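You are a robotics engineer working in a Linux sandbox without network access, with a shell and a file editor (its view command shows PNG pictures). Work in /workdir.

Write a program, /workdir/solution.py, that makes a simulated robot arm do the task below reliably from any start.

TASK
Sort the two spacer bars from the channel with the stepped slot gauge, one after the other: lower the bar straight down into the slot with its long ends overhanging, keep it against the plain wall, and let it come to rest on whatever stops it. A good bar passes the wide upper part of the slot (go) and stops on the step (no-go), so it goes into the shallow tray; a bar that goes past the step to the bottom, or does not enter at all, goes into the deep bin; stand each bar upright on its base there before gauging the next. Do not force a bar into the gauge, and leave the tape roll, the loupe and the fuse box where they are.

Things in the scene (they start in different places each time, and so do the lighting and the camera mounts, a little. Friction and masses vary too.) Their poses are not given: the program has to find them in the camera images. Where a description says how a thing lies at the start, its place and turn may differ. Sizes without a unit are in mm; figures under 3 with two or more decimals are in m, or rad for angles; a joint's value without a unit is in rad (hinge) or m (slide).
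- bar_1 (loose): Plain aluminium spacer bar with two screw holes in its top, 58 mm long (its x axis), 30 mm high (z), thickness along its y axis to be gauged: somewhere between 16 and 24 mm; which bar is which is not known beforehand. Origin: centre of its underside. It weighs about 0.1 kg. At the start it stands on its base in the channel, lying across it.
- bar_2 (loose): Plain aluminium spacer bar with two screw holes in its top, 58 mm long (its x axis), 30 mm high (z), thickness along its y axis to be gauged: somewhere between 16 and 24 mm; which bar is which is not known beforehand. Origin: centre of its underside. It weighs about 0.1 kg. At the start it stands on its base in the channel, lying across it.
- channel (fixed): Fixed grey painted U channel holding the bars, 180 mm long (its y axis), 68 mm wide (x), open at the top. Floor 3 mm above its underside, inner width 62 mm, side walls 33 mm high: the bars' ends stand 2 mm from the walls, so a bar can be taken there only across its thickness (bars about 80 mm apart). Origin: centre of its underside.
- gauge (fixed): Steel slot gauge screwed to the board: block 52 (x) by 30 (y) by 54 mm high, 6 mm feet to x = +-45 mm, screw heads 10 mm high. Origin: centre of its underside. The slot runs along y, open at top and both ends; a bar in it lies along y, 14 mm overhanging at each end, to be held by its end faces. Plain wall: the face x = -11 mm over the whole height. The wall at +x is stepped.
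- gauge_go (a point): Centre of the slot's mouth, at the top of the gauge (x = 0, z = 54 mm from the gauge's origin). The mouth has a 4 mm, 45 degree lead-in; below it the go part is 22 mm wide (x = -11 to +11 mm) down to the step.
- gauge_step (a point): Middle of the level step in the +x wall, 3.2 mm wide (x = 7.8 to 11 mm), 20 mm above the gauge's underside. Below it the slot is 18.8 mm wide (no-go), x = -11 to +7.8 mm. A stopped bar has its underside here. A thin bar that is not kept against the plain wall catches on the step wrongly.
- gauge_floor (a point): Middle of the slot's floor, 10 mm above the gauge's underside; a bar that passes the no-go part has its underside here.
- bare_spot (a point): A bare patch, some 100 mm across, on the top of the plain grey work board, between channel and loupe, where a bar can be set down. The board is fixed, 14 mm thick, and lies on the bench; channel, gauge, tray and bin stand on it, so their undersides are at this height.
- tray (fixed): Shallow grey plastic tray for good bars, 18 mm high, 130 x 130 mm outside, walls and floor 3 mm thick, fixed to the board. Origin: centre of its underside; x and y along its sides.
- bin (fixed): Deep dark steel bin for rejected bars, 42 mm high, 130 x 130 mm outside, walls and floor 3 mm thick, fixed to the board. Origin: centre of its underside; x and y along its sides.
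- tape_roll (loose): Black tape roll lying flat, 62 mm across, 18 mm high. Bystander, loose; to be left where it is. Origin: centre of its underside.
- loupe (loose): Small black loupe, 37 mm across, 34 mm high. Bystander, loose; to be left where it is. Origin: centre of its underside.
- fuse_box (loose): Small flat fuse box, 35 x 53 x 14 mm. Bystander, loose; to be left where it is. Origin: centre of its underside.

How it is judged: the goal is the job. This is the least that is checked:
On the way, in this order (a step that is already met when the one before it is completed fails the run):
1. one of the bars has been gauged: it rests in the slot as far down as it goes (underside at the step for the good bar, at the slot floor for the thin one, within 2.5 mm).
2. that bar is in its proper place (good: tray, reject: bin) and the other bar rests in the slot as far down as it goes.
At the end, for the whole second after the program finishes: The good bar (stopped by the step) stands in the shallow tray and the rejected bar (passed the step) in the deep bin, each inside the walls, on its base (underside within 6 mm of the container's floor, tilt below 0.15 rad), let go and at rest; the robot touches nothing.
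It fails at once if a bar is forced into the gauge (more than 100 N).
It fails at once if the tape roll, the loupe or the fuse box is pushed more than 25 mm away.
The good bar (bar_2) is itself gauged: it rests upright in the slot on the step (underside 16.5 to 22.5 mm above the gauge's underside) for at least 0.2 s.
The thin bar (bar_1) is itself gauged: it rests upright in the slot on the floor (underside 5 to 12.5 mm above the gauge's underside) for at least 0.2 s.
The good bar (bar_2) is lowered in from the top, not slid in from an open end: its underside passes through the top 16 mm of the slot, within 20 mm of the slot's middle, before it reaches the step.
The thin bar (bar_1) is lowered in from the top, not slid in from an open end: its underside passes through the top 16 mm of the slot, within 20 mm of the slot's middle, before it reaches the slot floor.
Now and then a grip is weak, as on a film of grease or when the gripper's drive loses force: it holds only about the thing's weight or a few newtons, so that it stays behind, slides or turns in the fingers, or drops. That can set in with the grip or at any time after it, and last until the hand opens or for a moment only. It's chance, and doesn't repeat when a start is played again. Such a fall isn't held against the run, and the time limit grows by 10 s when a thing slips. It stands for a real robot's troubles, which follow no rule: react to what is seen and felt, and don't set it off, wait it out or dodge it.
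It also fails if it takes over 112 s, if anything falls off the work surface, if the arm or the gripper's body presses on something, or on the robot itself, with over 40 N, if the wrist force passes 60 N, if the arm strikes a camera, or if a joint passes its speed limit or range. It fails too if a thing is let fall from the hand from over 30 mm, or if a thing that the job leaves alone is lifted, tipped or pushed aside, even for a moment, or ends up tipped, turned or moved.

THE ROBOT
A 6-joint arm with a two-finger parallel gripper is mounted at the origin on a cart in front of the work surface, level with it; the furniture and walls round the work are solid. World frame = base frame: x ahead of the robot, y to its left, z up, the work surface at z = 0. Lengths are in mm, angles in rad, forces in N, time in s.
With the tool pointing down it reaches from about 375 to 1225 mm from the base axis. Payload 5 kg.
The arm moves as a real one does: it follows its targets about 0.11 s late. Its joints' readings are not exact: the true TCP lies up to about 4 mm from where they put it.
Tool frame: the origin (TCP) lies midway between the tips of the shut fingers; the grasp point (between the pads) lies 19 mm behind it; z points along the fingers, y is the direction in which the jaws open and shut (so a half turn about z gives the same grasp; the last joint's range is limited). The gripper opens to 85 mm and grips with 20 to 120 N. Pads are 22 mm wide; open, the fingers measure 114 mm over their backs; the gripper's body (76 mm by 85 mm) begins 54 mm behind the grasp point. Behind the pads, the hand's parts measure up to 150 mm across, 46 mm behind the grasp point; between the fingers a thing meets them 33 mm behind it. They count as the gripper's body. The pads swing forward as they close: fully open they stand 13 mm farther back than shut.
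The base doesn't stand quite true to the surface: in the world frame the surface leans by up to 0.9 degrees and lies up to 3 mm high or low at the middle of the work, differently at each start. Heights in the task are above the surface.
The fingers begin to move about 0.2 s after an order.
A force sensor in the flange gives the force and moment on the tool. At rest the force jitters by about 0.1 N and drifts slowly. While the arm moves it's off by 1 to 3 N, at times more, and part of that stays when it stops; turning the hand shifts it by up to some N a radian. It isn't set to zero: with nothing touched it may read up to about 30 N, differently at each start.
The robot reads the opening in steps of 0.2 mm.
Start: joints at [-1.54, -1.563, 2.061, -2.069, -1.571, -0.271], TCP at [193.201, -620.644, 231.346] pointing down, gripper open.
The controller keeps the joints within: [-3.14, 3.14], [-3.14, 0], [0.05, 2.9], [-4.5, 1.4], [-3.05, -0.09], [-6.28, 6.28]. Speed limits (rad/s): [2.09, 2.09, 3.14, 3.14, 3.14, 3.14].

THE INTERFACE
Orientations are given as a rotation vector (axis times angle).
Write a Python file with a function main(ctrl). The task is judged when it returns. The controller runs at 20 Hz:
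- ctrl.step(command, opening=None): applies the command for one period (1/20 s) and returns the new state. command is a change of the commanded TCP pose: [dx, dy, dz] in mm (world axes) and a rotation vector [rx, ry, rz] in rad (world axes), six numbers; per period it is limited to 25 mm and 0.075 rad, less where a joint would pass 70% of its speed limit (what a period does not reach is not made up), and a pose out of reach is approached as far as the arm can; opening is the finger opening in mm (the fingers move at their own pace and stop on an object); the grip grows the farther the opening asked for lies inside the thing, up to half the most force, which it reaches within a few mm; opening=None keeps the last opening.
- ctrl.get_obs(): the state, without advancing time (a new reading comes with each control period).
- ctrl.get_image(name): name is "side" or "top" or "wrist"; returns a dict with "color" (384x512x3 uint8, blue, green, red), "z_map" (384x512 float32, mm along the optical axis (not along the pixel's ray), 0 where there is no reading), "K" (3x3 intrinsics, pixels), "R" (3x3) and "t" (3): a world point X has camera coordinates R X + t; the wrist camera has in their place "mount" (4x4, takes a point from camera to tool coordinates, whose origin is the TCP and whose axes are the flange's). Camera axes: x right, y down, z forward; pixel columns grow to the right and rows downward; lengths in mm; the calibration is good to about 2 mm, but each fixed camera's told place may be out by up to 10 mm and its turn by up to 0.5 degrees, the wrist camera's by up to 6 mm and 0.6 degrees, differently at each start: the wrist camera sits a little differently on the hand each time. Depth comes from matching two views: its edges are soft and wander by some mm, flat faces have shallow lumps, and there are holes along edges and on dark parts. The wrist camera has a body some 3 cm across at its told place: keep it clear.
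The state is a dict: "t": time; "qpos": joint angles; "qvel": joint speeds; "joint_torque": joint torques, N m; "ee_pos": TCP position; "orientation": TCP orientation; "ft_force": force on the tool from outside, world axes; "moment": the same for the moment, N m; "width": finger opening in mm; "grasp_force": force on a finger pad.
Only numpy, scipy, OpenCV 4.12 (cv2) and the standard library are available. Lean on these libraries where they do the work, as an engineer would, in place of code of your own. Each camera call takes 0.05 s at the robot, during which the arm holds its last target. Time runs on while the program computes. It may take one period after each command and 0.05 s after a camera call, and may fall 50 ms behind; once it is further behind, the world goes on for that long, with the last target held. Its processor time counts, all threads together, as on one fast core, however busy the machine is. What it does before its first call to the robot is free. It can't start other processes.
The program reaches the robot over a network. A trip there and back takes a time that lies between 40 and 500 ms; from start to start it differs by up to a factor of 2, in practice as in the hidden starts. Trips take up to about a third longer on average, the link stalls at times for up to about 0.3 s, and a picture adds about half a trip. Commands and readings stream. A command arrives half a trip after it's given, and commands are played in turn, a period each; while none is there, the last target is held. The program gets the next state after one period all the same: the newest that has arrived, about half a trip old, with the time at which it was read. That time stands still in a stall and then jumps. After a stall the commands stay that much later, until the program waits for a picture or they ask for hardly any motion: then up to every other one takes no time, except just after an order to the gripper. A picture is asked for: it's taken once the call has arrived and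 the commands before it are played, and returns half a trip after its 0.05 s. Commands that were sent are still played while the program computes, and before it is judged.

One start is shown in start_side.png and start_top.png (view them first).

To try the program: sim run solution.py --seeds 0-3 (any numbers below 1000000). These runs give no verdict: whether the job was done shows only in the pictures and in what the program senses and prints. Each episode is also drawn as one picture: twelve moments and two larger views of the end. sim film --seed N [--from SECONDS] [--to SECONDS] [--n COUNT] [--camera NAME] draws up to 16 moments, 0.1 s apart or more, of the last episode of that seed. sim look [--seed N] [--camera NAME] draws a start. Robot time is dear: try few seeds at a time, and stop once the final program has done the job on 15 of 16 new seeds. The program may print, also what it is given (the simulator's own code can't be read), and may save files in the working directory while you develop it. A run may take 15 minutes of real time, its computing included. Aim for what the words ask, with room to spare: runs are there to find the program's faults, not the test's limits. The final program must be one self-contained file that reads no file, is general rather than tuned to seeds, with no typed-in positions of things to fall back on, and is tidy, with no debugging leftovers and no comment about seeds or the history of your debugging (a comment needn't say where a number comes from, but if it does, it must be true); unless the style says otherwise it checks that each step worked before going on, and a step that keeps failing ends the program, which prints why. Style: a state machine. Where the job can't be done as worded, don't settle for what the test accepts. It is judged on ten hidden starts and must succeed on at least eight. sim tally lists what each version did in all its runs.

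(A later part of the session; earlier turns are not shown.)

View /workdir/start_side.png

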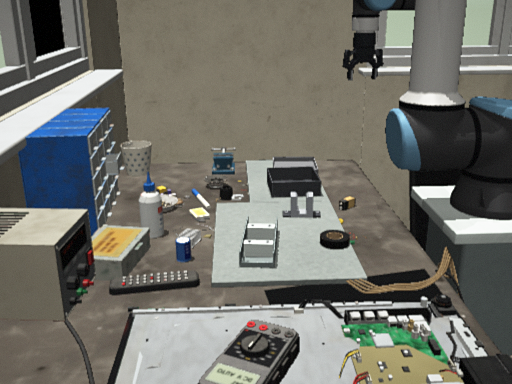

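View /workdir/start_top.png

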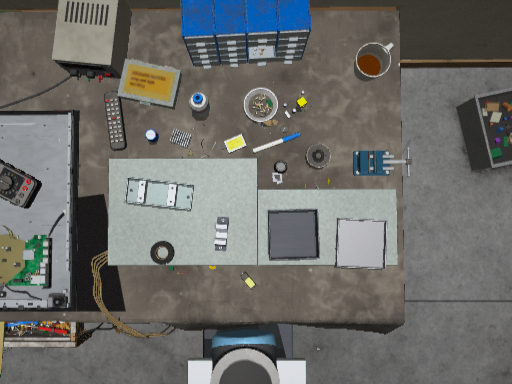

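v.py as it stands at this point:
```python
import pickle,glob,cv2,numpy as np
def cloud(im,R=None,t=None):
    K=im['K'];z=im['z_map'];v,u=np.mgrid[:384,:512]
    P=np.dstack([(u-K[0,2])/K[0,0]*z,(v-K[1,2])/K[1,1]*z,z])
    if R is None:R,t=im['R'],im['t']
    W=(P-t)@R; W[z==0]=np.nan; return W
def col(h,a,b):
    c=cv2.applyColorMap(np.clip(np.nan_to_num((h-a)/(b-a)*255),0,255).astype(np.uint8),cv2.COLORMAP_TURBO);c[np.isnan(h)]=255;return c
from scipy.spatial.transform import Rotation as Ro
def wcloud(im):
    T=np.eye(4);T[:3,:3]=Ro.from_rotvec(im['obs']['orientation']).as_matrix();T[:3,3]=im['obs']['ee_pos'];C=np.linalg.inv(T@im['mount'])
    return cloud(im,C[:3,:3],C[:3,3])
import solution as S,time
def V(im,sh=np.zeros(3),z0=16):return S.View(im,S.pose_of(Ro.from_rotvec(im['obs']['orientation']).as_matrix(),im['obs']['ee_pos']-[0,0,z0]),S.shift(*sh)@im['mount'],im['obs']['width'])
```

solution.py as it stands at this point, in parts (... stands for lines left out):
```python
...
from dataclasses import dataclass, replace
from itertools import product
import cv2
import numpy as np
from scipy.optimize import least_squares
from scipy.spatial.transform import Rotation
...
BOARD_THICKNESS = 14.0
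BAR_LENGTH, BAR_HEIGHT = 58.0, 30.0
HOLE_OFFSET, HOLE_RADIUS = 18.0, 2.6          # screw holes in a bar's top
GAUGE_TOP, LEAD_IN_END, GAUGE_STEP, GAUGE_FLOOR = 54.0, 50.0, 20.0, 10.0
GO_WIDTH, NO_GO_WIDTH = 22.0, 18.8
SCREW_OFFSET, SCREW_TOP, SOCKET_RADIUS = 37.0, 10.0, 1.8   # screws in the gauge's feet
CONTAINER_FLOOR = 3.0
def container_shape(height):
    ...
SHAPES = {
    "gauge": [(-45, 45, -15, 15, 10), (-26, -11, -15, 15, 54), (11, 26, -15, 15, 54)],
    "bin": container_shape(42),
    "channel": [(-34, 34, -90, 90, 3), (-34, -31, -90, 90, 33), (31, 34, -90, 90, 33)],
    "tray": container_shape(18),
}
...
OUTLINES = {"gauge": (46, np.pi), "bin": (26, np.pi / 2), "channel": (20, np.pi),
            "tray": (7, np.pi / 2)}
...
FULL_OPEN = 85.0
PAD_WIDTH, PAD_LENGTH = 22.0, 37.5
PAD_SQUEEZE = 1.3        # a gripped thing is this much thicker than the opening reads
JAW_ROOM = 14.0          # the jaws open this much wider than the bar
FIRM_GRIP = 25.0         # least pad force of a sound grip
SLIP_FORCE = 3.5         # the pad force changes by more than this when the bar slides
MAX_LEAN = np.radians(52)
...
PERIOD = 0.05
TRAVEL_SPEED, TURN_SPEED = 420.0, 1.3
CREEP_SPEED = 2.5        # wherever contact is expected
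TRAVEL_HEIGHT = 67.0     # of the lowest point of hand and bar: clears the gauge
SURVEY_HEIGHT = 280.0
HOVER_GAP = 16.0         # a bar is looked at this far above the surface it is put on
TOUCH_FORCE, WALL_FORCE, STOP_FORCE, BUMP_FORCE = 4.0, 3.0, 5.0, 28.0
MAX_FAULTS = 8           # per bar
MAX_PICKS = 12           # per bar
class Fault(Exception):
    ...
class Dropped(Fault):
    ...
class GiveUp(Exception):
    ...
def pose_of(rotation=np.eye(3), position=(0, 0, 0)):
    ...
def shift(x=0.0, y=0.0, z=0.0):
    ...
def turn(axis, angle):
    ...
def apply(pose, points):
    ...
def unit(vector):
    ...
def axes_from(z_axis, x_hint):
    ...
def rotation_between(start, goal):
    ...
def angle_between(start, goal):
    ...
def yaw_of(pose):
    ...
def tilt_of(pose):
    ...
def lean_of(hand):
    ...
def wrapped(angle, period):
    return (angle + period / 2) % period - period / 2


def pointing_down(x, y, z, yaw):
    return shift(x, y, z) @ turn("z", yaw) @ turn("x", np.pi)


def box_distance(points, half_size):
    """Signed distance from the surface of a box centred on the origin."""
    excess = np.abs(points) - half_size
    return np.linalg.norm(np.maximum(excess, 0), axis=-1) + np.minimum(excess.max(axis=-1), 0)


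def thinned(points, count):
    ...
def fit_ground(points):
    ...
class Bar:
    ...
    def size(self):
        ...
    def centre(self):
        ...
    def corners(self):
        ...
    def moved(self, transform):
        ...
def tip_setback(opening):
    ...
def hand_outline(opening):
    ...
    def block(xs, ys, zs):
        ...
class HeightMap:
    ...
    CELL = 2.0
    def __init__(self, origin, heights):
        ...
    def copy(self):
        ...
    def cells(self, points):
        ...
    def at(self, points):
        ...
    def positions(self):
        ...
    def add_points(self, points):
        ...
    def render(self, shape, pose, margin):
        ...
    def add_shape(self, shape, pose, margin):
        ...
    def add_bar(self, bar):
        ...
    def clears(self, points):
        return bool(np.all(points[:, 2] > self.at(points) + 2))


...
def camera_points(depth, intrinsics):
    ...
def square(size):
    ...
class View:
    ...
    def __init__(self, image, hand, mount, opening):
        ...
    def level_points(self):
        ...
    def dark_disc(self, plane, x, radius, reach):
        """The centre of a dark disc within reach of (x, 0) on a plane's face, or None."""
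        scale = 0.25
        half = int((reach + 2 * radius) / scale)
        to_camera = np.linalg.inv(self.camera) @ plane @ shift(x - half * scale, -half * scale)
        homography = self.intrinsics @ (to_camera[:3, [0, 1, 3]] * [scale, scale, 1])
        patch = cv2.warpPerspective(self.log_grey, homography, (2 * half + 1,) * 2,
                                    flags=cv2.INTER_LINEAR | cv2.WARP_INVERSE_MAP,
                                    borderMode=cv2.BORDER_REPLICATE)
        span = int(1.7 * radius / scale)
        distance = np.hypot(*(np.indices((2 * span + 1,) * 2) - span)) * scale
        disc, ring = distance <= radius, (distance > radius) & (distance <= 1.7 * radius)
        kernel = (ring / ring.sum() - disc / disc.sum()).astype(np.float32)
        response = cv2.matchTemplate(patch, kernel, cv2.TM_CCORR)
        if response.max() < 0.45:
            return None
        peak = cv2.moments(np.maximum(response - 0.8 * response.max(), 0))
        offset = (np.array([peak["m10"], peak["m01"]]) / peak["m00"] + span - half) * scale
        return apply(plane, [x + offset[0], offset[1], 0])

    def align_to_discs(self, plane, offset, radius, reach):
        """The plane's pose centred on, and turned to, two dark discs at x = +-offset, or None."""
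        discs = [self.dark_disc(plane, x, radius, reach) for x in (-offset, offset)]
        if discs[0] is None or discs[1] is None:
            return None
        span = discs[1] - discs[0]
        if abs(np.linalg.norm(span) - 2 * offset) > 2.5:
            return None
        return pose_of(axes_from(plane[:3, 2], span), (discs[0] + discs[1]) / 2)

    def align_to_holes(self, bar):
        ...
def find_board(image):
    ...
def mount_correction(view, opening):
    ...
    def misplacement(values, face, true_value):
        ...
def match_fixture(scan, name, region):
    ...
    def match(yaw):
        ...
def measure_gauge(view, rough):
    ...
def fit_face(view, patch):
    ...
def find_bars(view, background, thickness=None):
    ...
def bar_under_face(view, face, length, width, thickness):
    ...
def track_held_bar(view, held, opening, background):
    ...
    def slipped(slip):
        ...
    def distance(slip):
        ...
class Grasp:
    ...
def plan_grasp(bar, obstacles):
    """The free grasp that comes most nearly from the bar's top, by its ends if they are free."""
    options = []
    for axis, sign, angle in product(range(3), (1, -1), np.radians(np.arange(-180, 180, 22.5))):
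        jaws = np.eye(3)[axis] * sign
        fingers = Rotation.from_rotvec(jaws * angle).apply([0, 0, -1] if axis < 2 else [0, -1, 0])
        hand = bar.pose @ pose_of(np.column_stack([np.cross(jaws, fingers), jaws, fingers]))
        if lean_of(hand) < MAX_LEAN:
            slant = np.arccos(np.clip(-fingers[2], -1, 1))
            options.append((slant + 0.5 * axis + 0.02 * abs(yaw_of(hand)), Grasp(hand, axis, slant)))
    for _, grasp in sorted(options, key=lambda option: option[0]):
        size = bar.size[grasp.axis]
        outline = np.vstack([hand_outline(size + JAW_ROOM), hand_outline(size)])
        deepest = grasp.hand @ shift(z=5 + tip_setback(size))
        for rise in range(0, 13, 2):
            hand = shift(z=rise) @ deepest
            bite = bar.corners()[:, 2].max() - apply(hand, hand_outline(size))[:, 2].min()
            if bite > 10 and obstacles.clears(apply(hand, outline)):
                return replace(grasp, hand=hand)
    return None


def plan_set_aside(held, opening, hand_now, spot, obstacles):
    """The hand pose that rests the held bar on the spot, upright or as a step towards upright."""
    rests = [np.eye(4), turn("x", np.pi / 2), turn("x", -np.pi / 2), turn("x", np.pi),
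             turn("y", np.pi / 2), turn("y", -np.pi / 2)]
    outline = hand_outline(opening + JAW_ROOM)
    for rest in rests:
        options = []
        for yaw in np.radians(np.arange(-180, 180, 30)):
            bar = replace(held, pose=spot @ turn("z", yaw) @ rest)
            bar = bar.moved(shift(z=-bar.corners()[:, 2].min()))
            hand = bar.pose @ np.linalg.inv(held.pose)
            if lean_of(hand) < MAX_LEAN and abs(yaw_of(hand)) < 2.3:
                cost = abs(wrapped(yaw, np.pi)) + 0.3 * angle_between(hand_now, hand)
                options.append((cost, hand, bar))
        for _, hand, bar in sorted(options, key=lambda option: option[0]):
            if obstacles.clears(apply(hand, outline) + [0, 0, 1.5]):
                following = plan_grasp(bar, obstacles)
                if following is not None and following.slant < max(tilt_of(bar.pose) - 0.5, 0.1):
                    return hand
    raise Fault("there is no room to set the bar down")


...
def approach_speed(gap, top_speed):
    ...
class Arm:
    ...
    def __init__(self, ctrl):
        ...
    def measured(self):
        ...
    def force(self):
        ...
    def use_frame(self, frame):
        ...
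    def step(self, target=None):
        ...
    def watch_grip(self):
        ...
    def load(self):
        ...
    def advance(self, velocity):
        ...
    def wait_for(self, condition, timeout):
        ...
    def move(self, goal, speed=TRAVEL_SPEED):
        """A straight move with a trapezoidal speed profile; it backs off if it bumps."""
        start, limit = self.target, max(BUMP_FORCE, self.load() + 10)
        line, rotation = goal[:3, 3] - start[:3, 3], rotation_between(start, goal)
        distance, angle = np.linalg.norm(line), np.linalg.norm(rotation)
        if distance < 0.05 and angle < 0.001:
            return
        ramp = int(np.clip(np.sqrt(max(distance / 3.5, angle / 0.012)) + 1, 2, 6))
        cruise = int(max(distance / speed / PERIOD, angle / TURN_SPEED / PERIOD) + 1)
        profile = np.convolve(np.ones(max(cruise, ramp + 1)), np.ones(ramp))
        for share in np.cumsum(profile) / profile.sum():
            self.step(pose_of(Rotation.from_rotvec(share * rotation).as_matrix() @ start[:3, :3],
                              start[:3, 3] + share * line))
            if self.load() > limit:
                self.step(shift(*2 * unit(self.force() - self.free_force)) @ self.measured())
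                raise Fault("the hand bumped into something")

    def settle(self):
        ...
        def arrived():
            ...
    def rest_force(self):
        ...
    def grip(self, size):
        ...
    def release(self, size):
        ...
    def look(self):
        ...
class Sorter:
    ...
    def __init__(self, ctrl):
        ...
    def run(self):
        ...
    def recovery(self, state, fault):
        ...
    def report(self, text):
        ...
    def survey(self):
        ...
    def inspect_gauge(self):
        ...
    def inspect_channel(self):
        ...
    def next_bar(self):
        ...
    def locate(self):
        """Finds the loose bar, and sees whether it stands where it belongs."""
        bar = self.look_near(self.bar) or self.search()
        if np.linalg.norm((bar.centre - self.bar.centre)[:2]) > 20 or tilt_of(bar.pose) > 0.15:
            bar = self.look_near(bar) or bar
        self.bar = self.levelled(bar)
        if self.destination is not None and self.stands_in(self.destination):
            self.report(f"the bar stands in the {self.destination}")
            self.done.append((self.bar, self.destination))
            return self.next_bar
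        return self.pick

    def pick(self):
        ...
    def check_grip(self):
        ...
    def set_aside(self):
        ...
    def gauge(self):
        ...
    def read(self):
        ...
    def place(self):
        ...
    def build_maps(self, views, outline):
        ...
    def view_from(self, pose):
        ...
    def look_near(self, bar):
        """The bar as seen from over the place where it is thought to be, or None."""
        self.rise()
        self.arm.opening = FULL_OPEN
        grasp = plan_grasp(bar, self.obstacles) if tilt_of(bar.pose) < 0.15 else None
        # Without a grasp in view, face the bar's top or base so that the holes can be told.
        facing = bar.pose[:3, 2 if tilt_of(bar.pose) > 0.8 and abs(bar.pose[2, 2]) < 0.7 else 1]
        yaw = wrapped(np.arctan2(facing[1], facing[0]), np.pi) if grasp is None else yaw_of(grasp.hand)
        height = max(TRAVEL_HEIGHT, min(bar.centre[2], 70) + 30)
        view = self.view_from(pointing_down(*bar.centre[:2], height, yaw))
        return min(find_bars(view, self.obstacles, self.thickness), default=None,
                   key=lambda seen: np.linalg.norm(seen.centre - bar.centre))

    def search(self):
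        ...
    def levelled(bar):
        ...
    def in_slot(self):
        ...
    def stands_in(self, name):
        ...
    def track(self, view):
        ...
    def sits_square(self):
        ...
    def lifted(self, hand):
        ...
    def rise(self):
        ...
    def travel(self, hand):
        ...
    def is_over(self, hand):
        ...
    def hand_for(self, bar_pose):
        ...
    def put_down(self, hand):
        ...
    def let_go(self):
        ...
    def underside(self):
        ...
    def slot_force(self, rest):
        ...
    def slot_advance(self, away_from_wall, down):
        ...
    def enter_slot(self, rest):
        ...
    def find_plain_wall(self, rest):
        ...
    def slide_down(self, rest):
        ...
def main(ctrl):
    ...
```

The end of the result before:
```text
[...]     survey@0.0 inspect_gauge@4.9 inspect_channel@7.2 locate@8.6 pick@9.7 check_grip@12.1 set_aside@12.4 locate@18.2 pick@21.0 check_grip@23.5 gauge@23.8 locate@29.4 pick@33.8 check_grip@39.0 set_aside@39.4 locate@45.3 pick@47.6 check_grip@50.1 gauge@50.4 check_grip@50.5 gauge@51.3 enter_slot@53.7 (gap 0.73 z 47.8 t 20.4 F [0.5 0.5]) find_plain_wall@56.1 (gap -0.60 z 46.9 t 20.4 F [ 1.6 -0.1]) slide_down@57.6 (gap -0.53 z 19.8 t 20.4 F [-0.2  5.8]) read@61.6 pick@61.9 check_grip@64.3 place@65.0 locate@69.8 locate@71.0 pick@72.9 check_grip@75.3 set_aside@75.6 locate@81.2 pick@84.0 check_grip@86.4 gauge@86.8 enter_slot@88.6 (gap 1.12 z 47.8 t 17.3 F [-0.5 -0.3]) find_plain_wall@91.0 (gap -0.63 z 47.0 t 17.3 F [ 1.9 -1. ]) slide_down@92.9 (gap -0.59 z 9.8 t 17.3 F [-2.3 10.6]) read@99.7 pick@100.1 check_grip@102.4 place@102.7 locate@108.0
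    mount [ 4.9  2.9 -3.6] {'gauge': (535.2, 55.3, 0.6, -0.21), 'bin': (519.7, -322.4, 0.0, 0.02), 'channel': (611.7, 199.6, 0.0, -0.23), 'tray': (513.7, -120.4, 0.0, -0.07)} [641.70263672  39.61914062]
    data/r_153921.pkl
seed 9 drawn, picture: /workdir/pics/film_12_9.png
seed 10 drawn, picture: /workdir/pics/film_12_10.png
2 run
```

```bash
cd /workdir; cat >> v.py <<'E'
def RV(im):
    T=np.linalg.inv(im['frame'])@S.pose_of(Ro.from_rotvec(im['obs']['orientation']).as_matrix(),im['obs']['ee_pos'])
    return S.View(im,T,S.shift(*im['shift'])@im['mount'],im['obs']['width'])
def sheet(f,a,b,t=None):
    d=pickle.load(open(f,'rb'));O=[];bg=S.HeightMap(*d['scen'])
    for im in d['ims']:
        if a<=im['obs']['t']<=b:
            c=im['color'].copy();cv2.putText(c,f"{im['obs']['t']:.1f} {im['state']}",(5,20),0,.7,(0,255,255),2);O.append(c)
            v=RV(im)
            print(round(im['obs']['t'],1),im['state'],'lean',round(S.lean_of(v.hand),2),'w',round(im['obs']['width'],1),im['obs']['qpos'].round(1),[(b.centre.round(1),b.pose[:3,2].round(2),round(b.thickness,1)) for b in S.find_bars(v,bg,t)] if im['state'] in('locate','read') else '')
    while len(O)%4:O.append(O[0]*0)
    cv2.imwrite('m.png',np.vstack([np.hstack(O[i:i+4]) for i in range(0,len(O),4)]))
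E
python3 -c "
from v import *
sheet('data/r_154102.pkl',24,72,20.4)"
```

View /workdir/m.png

```text
24.5 gauge lean 0.84 w 56.6 [ 0.  -1.1  1.9 -1.7 -2.2 -0.6] 
30.2 locate lean 0.0 w 85.0 [-0.2 -1.4  2.2 -2.4 -1.6 -0.1] [(array([644.5,  51. ,   4.6]), array([-0.64, -0.77,  0.01]), 20.4)]
31.9 locate lean 0.0 w 85.0 [-0.2 -1.4  2.2 -2.4 -1.6 -1.1] [(array([644.5,  51.9,   4.6]), array([-0.61, -0.79, -0.  ]), 20.4)]
35.6 check_grip lean 0.79 w 55.7 [-0.5 -1.4  2.5 -2.8 -0.8 -1.4] 
39.5 set_aside lean 0.79 w 55.7 [-0.6 -1.3  2.5 -2.9 -0.8  1.7] 
46.7 locate lean 0.0 w 85.0 [-0.2 -1.4  2.2 -2.4 -1.6  5.2] [(array([640.6,  47.1,  12.6]), array([ 0.,  0., -1.]), 20.4)]
47.4 locate lean 0.0 w 85.0 [-0.2 -1.4  2.2 -2.4 -1.6  5.2] [(array([640.6,  47.4,  12.6]), array([-0.,  0., -1.]), 20.4)]
51.0 check_grip lean 0.79 w 56.6 [-0.5 -1.4  2.5 -2.8 -0.8  4.9] 
53.1 set_aside lean 0.79 w 56.6 [-0.2 -1.1  2.6 -3.8 -1.5  6.2] 
58.6 locate lean 0.0 w 85.0 [-0.2 -1.4  2.2 -2.4 -1.6  6.2] [(array([640.1,  46.6,  12.5]), array([-0., -0., -1.]), 20.4)]
59.4 locate lean 0.0 w 85.0 [-0.2 -1.4  2.2 -2.4 -1.6  6.2] [(array([640.5,  46.3,  12.5]), array([-0., -0., -1.]), 20.4)]
63.0 check_grip lean 0.79 w 56.6 [-0.2 -1.3  2.6 -3.7 -1.5  6.2] 
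64.1 set_aside lean 0.79 w 56.6 [-0.2 -1.1  2.6 -3.8 -1.5  6.2] 
69.7 locate lean 0.0 w 85.0 [-0.2 -1.4  2.2 -2.4 -1.6  6.2] [(array([640.3,  47.2,  12.6]), array([-0.01, -0.  , -1.  ]), 20.4)]
70.2 locate lean 0.0 w 85.0 [-0.2 -1.4  2.2 -2.4 -1.6  6.2] [(array([640.4,  46.4,  12.6]), array([-0.  , -0.01, -1.  ]), 20.4)]
```

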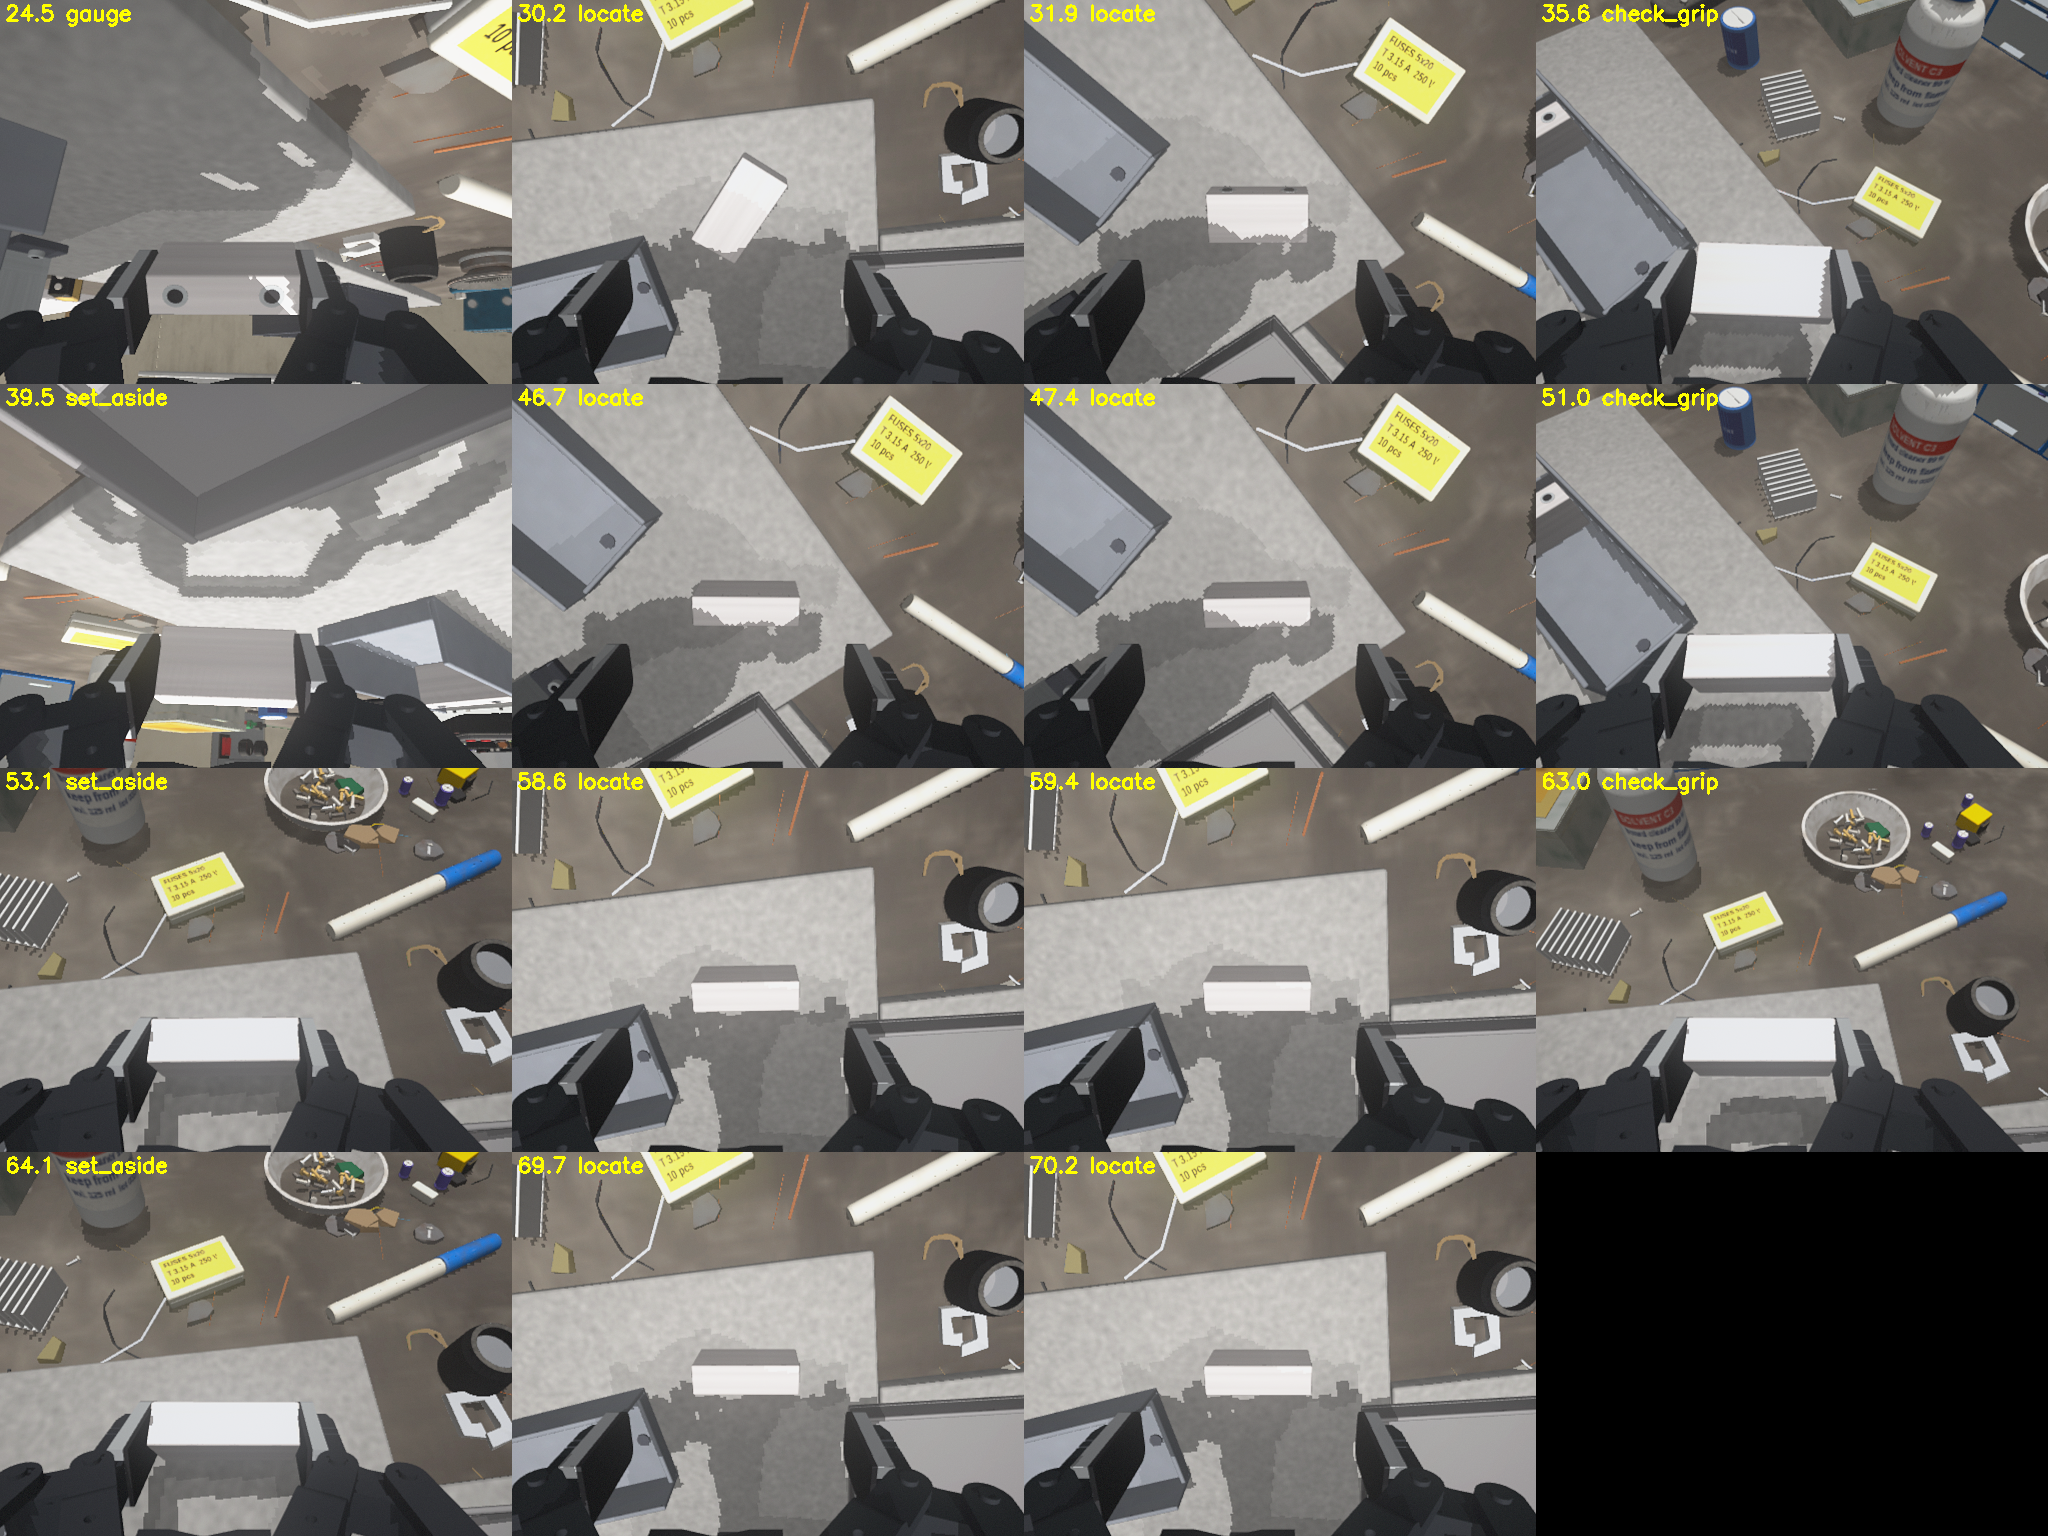

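```bash
cd /workdir; python3 - <<'E'
s=open('solution.py').read()
def rep(a,b):
    global s
    assert s.count(a)==1,(s.count(a),a)
    s=s.replace(a,b)
def between(a,b,new):
    global s
    i=s.index(a);j=s.index(b,i);s=s[:i]+new+s[j:]
rep('''def box_distance''','''def attitude_of(hand):
    """The hand's turn away from pointing down at yaw 0.  Moves blend it, so the wrist never winds up."""
    return rotation_between(turn("x", np.pi), hand)


def hand_at(position, attitude):
    return pose_of(Rotation.from_rotvec(attitude).as_matrix(), position) @ turn("x", np.pi)


def box_distance''')
rep("line, rotation = goal[:3, 3] - start[:3, 3], rotation_between(start, goal)","line, rotation = goal[:3, 3] - start[:3, 3], attitude_of(goal) - attitude_of(start)")
between("            self.step(pose_of(Rotation.from_rotvec(share","            if self.load() > limit","            self.step(hand_at(start[:3, 3] + share * line, attitude_of(start) + share * rotation))\n")
rep("0.02 * abs(yaw_of(hand)), Grasp","0.02 * np.linalg.norm(attitude_of(hand)),\n                            Grasp")
between("        deepest = grasp.hand","    return None\n\n\ndef plan_set",'''        heights = bar.corners()[:, 2]
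        # How far the tips reach past the bar's centre.  A slanted grip stays shallow, so that
        # the pads' corners clear the surface whichever way the bar is then laid down.
        for reach in range(5 if grasp.slant < 0.1 else -4, -9, -2):
            hand = grasp.hand @ shift(z=reach + tip_setback(size))
            lowest = apply(hand, hand_outline(size))[:, 2].min()
            if heights.min() + 3 < lowest < heights.max() - 9 and obstacles.clears(apply(hand, outline)):
                return replace(grasp, hand=hand)
''')
rep("points[:, 2] > self.at(points) + 2","points[:, 2] > self.at(points)")
between("            if lean_of(hand) < MAX_LEAN and abs","    raise Fault(\"there is no room",'''            if lean_of(hand) < MAX_LEAN:
                turning = np.linalg.norm(attitude_of(hand) - attitude_of(hand_now))
                options.append((turning + 2 * abs(wrapped(yaw, np.pi)), hand, bar))
        for _, hand, bar in sorted(options, key=lambda option: option[0]):
            if obstacles.clears(apply(hand, outline) - [0, 0, 2]):
                following = plan_grasp(bar, obstacles)
                if following is not None and following.slant < max(tilt_of(bar.pose) - 0.5, 0.1):
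                    return hand
''')
rep("outline = hand_outline(opening + JAW_ROOM)\n    for rest","outline = np.vstack([hand_outline(opening), hand_outline(opening + JAW_ROOM)])\n    for rest")
between("        grasp = plan_grasp(bar, self.obstacles) if","        return min(find_bars(view",'''        tilt = tilt_of(bar.pose)
        grasp = plan_grasp(bar, self.obstacles) if tilt < 0.15 else None
        # A bar that has fallen over is seen from the side as well, to tell its top from its base.
        fallen = abs(np.cos(tilt)) < 0.7
        facing = bar.pose[:3, 2 if fallen else 1]
        yaw = wrapped(np.arctan2(facing[1], facing[0]), np.pi) if grasp is None else yaw_of(grasp.hand)
        height = max(TRAVEL_HEIGHT, min(bar.centre[2], 70) + 30)
        view = self.view_from(pointing_down(*bar.centre[:2], height, yaw) @ shift(70 if fallen else 0))
''')
rep("if np.linalg.norm((bar.centre - self.bar.centre)[:2]) > 20 or tilt_of(bar.pose) > 0.15:","if np.linalg.norm((bar.centre - self.bar.centre)[:2]) > 20 or abs(bar.pose[2, 2] - self.bar.pose[2, 2]) > 0.3:")
rep("if response.max() < 0.45","if response.max() < 0.3")
open('solution.py','w').write(s)
E
cat > t2.py <<'E'
from v import *
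rng=np.random.default_rng(0)
for f in sorted(glob.glob('data/r_*')):
  d=pickle.load(open(f,'rb'));ob=S.HeightMap(*d['scen']);out=[]
  for k in range(12):
    t=rng.choice([17.3,20.4]);rest=[S.turn('x',np.pi/2),S.turn('x',np.pi),S.turn('y',np.pi/2)][k%3]
    base,z=[(d['spot'],0),(d['fix']['bin'],3),(d['fix']['tray'],3),(d['spot'],0)][k//3]
    b=S.Bar(base@S.shift(*rng.uniform(-15,15,2))@S.turn('z',rng.uniform(-3,3))@rest,t);b=b.moved(S.shift(z=z-b.corners()[:,2].min()))
    n=0;t0=time.time()
    while True:
      g=S.plan_grasp(b,ob)
      if g is None:n='nog';break
      if g.axis==0 and g.slant<.1:break
      n+=1
      if n>5:break
      h=b.moved(np.linalg.inv(g.hand))
      try:hand=S.plan_set_aside(h,b.size[g.axis]-1.3,g.hand,d['spot'],ob)
      except S.Fault:n='nos';break
      b=h.moved(hand)
    out.append(n)
  print(f,out,round(time.time()-t0,2))
E
python3 t2.py
```

```text
data/r_146044.pkl [1, 2, 1, 2, 3, 1, 1, 2, 1, 2, 3, 1] 0.02
data/r_147768.pkl [1, 6, 1, 2, 6, 1, 2, 6, 1, 1, 6, 1] 0.03
data/r_147858.pkl [2, 2, 1, 2, 2, 2, 2, 2, 1, 1, 2, 1] 0.02
data/r_147943.pkl [2, 2, 1, 2, 3, 1, 1, 2, 1, 2, 2, 1] 0.03
data/r_148042.pkl [2, 2, 1, 2, 3, 1, 1, 2, 1, 2, 3, 1] 0.02
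data/r_149539.pkl [1, 6, 1, 2, 6, 1, 1, 6, 1, 1, 6, 1] 0.02
data/r_150039.pkl [2, 6, 1, 2, 6, 2, 2, 6, 1, 1, 6, 1] 0.03
data/r_153921.pkl [2, 6, 1, 2, 3, 1, 1, 6, 1, 1, 2, 1] 0.02
data/r_154102.pkl [2, 2, 2, 2, 3, 1, 1, 2, 1, 2, 6, 2] 0.05
```

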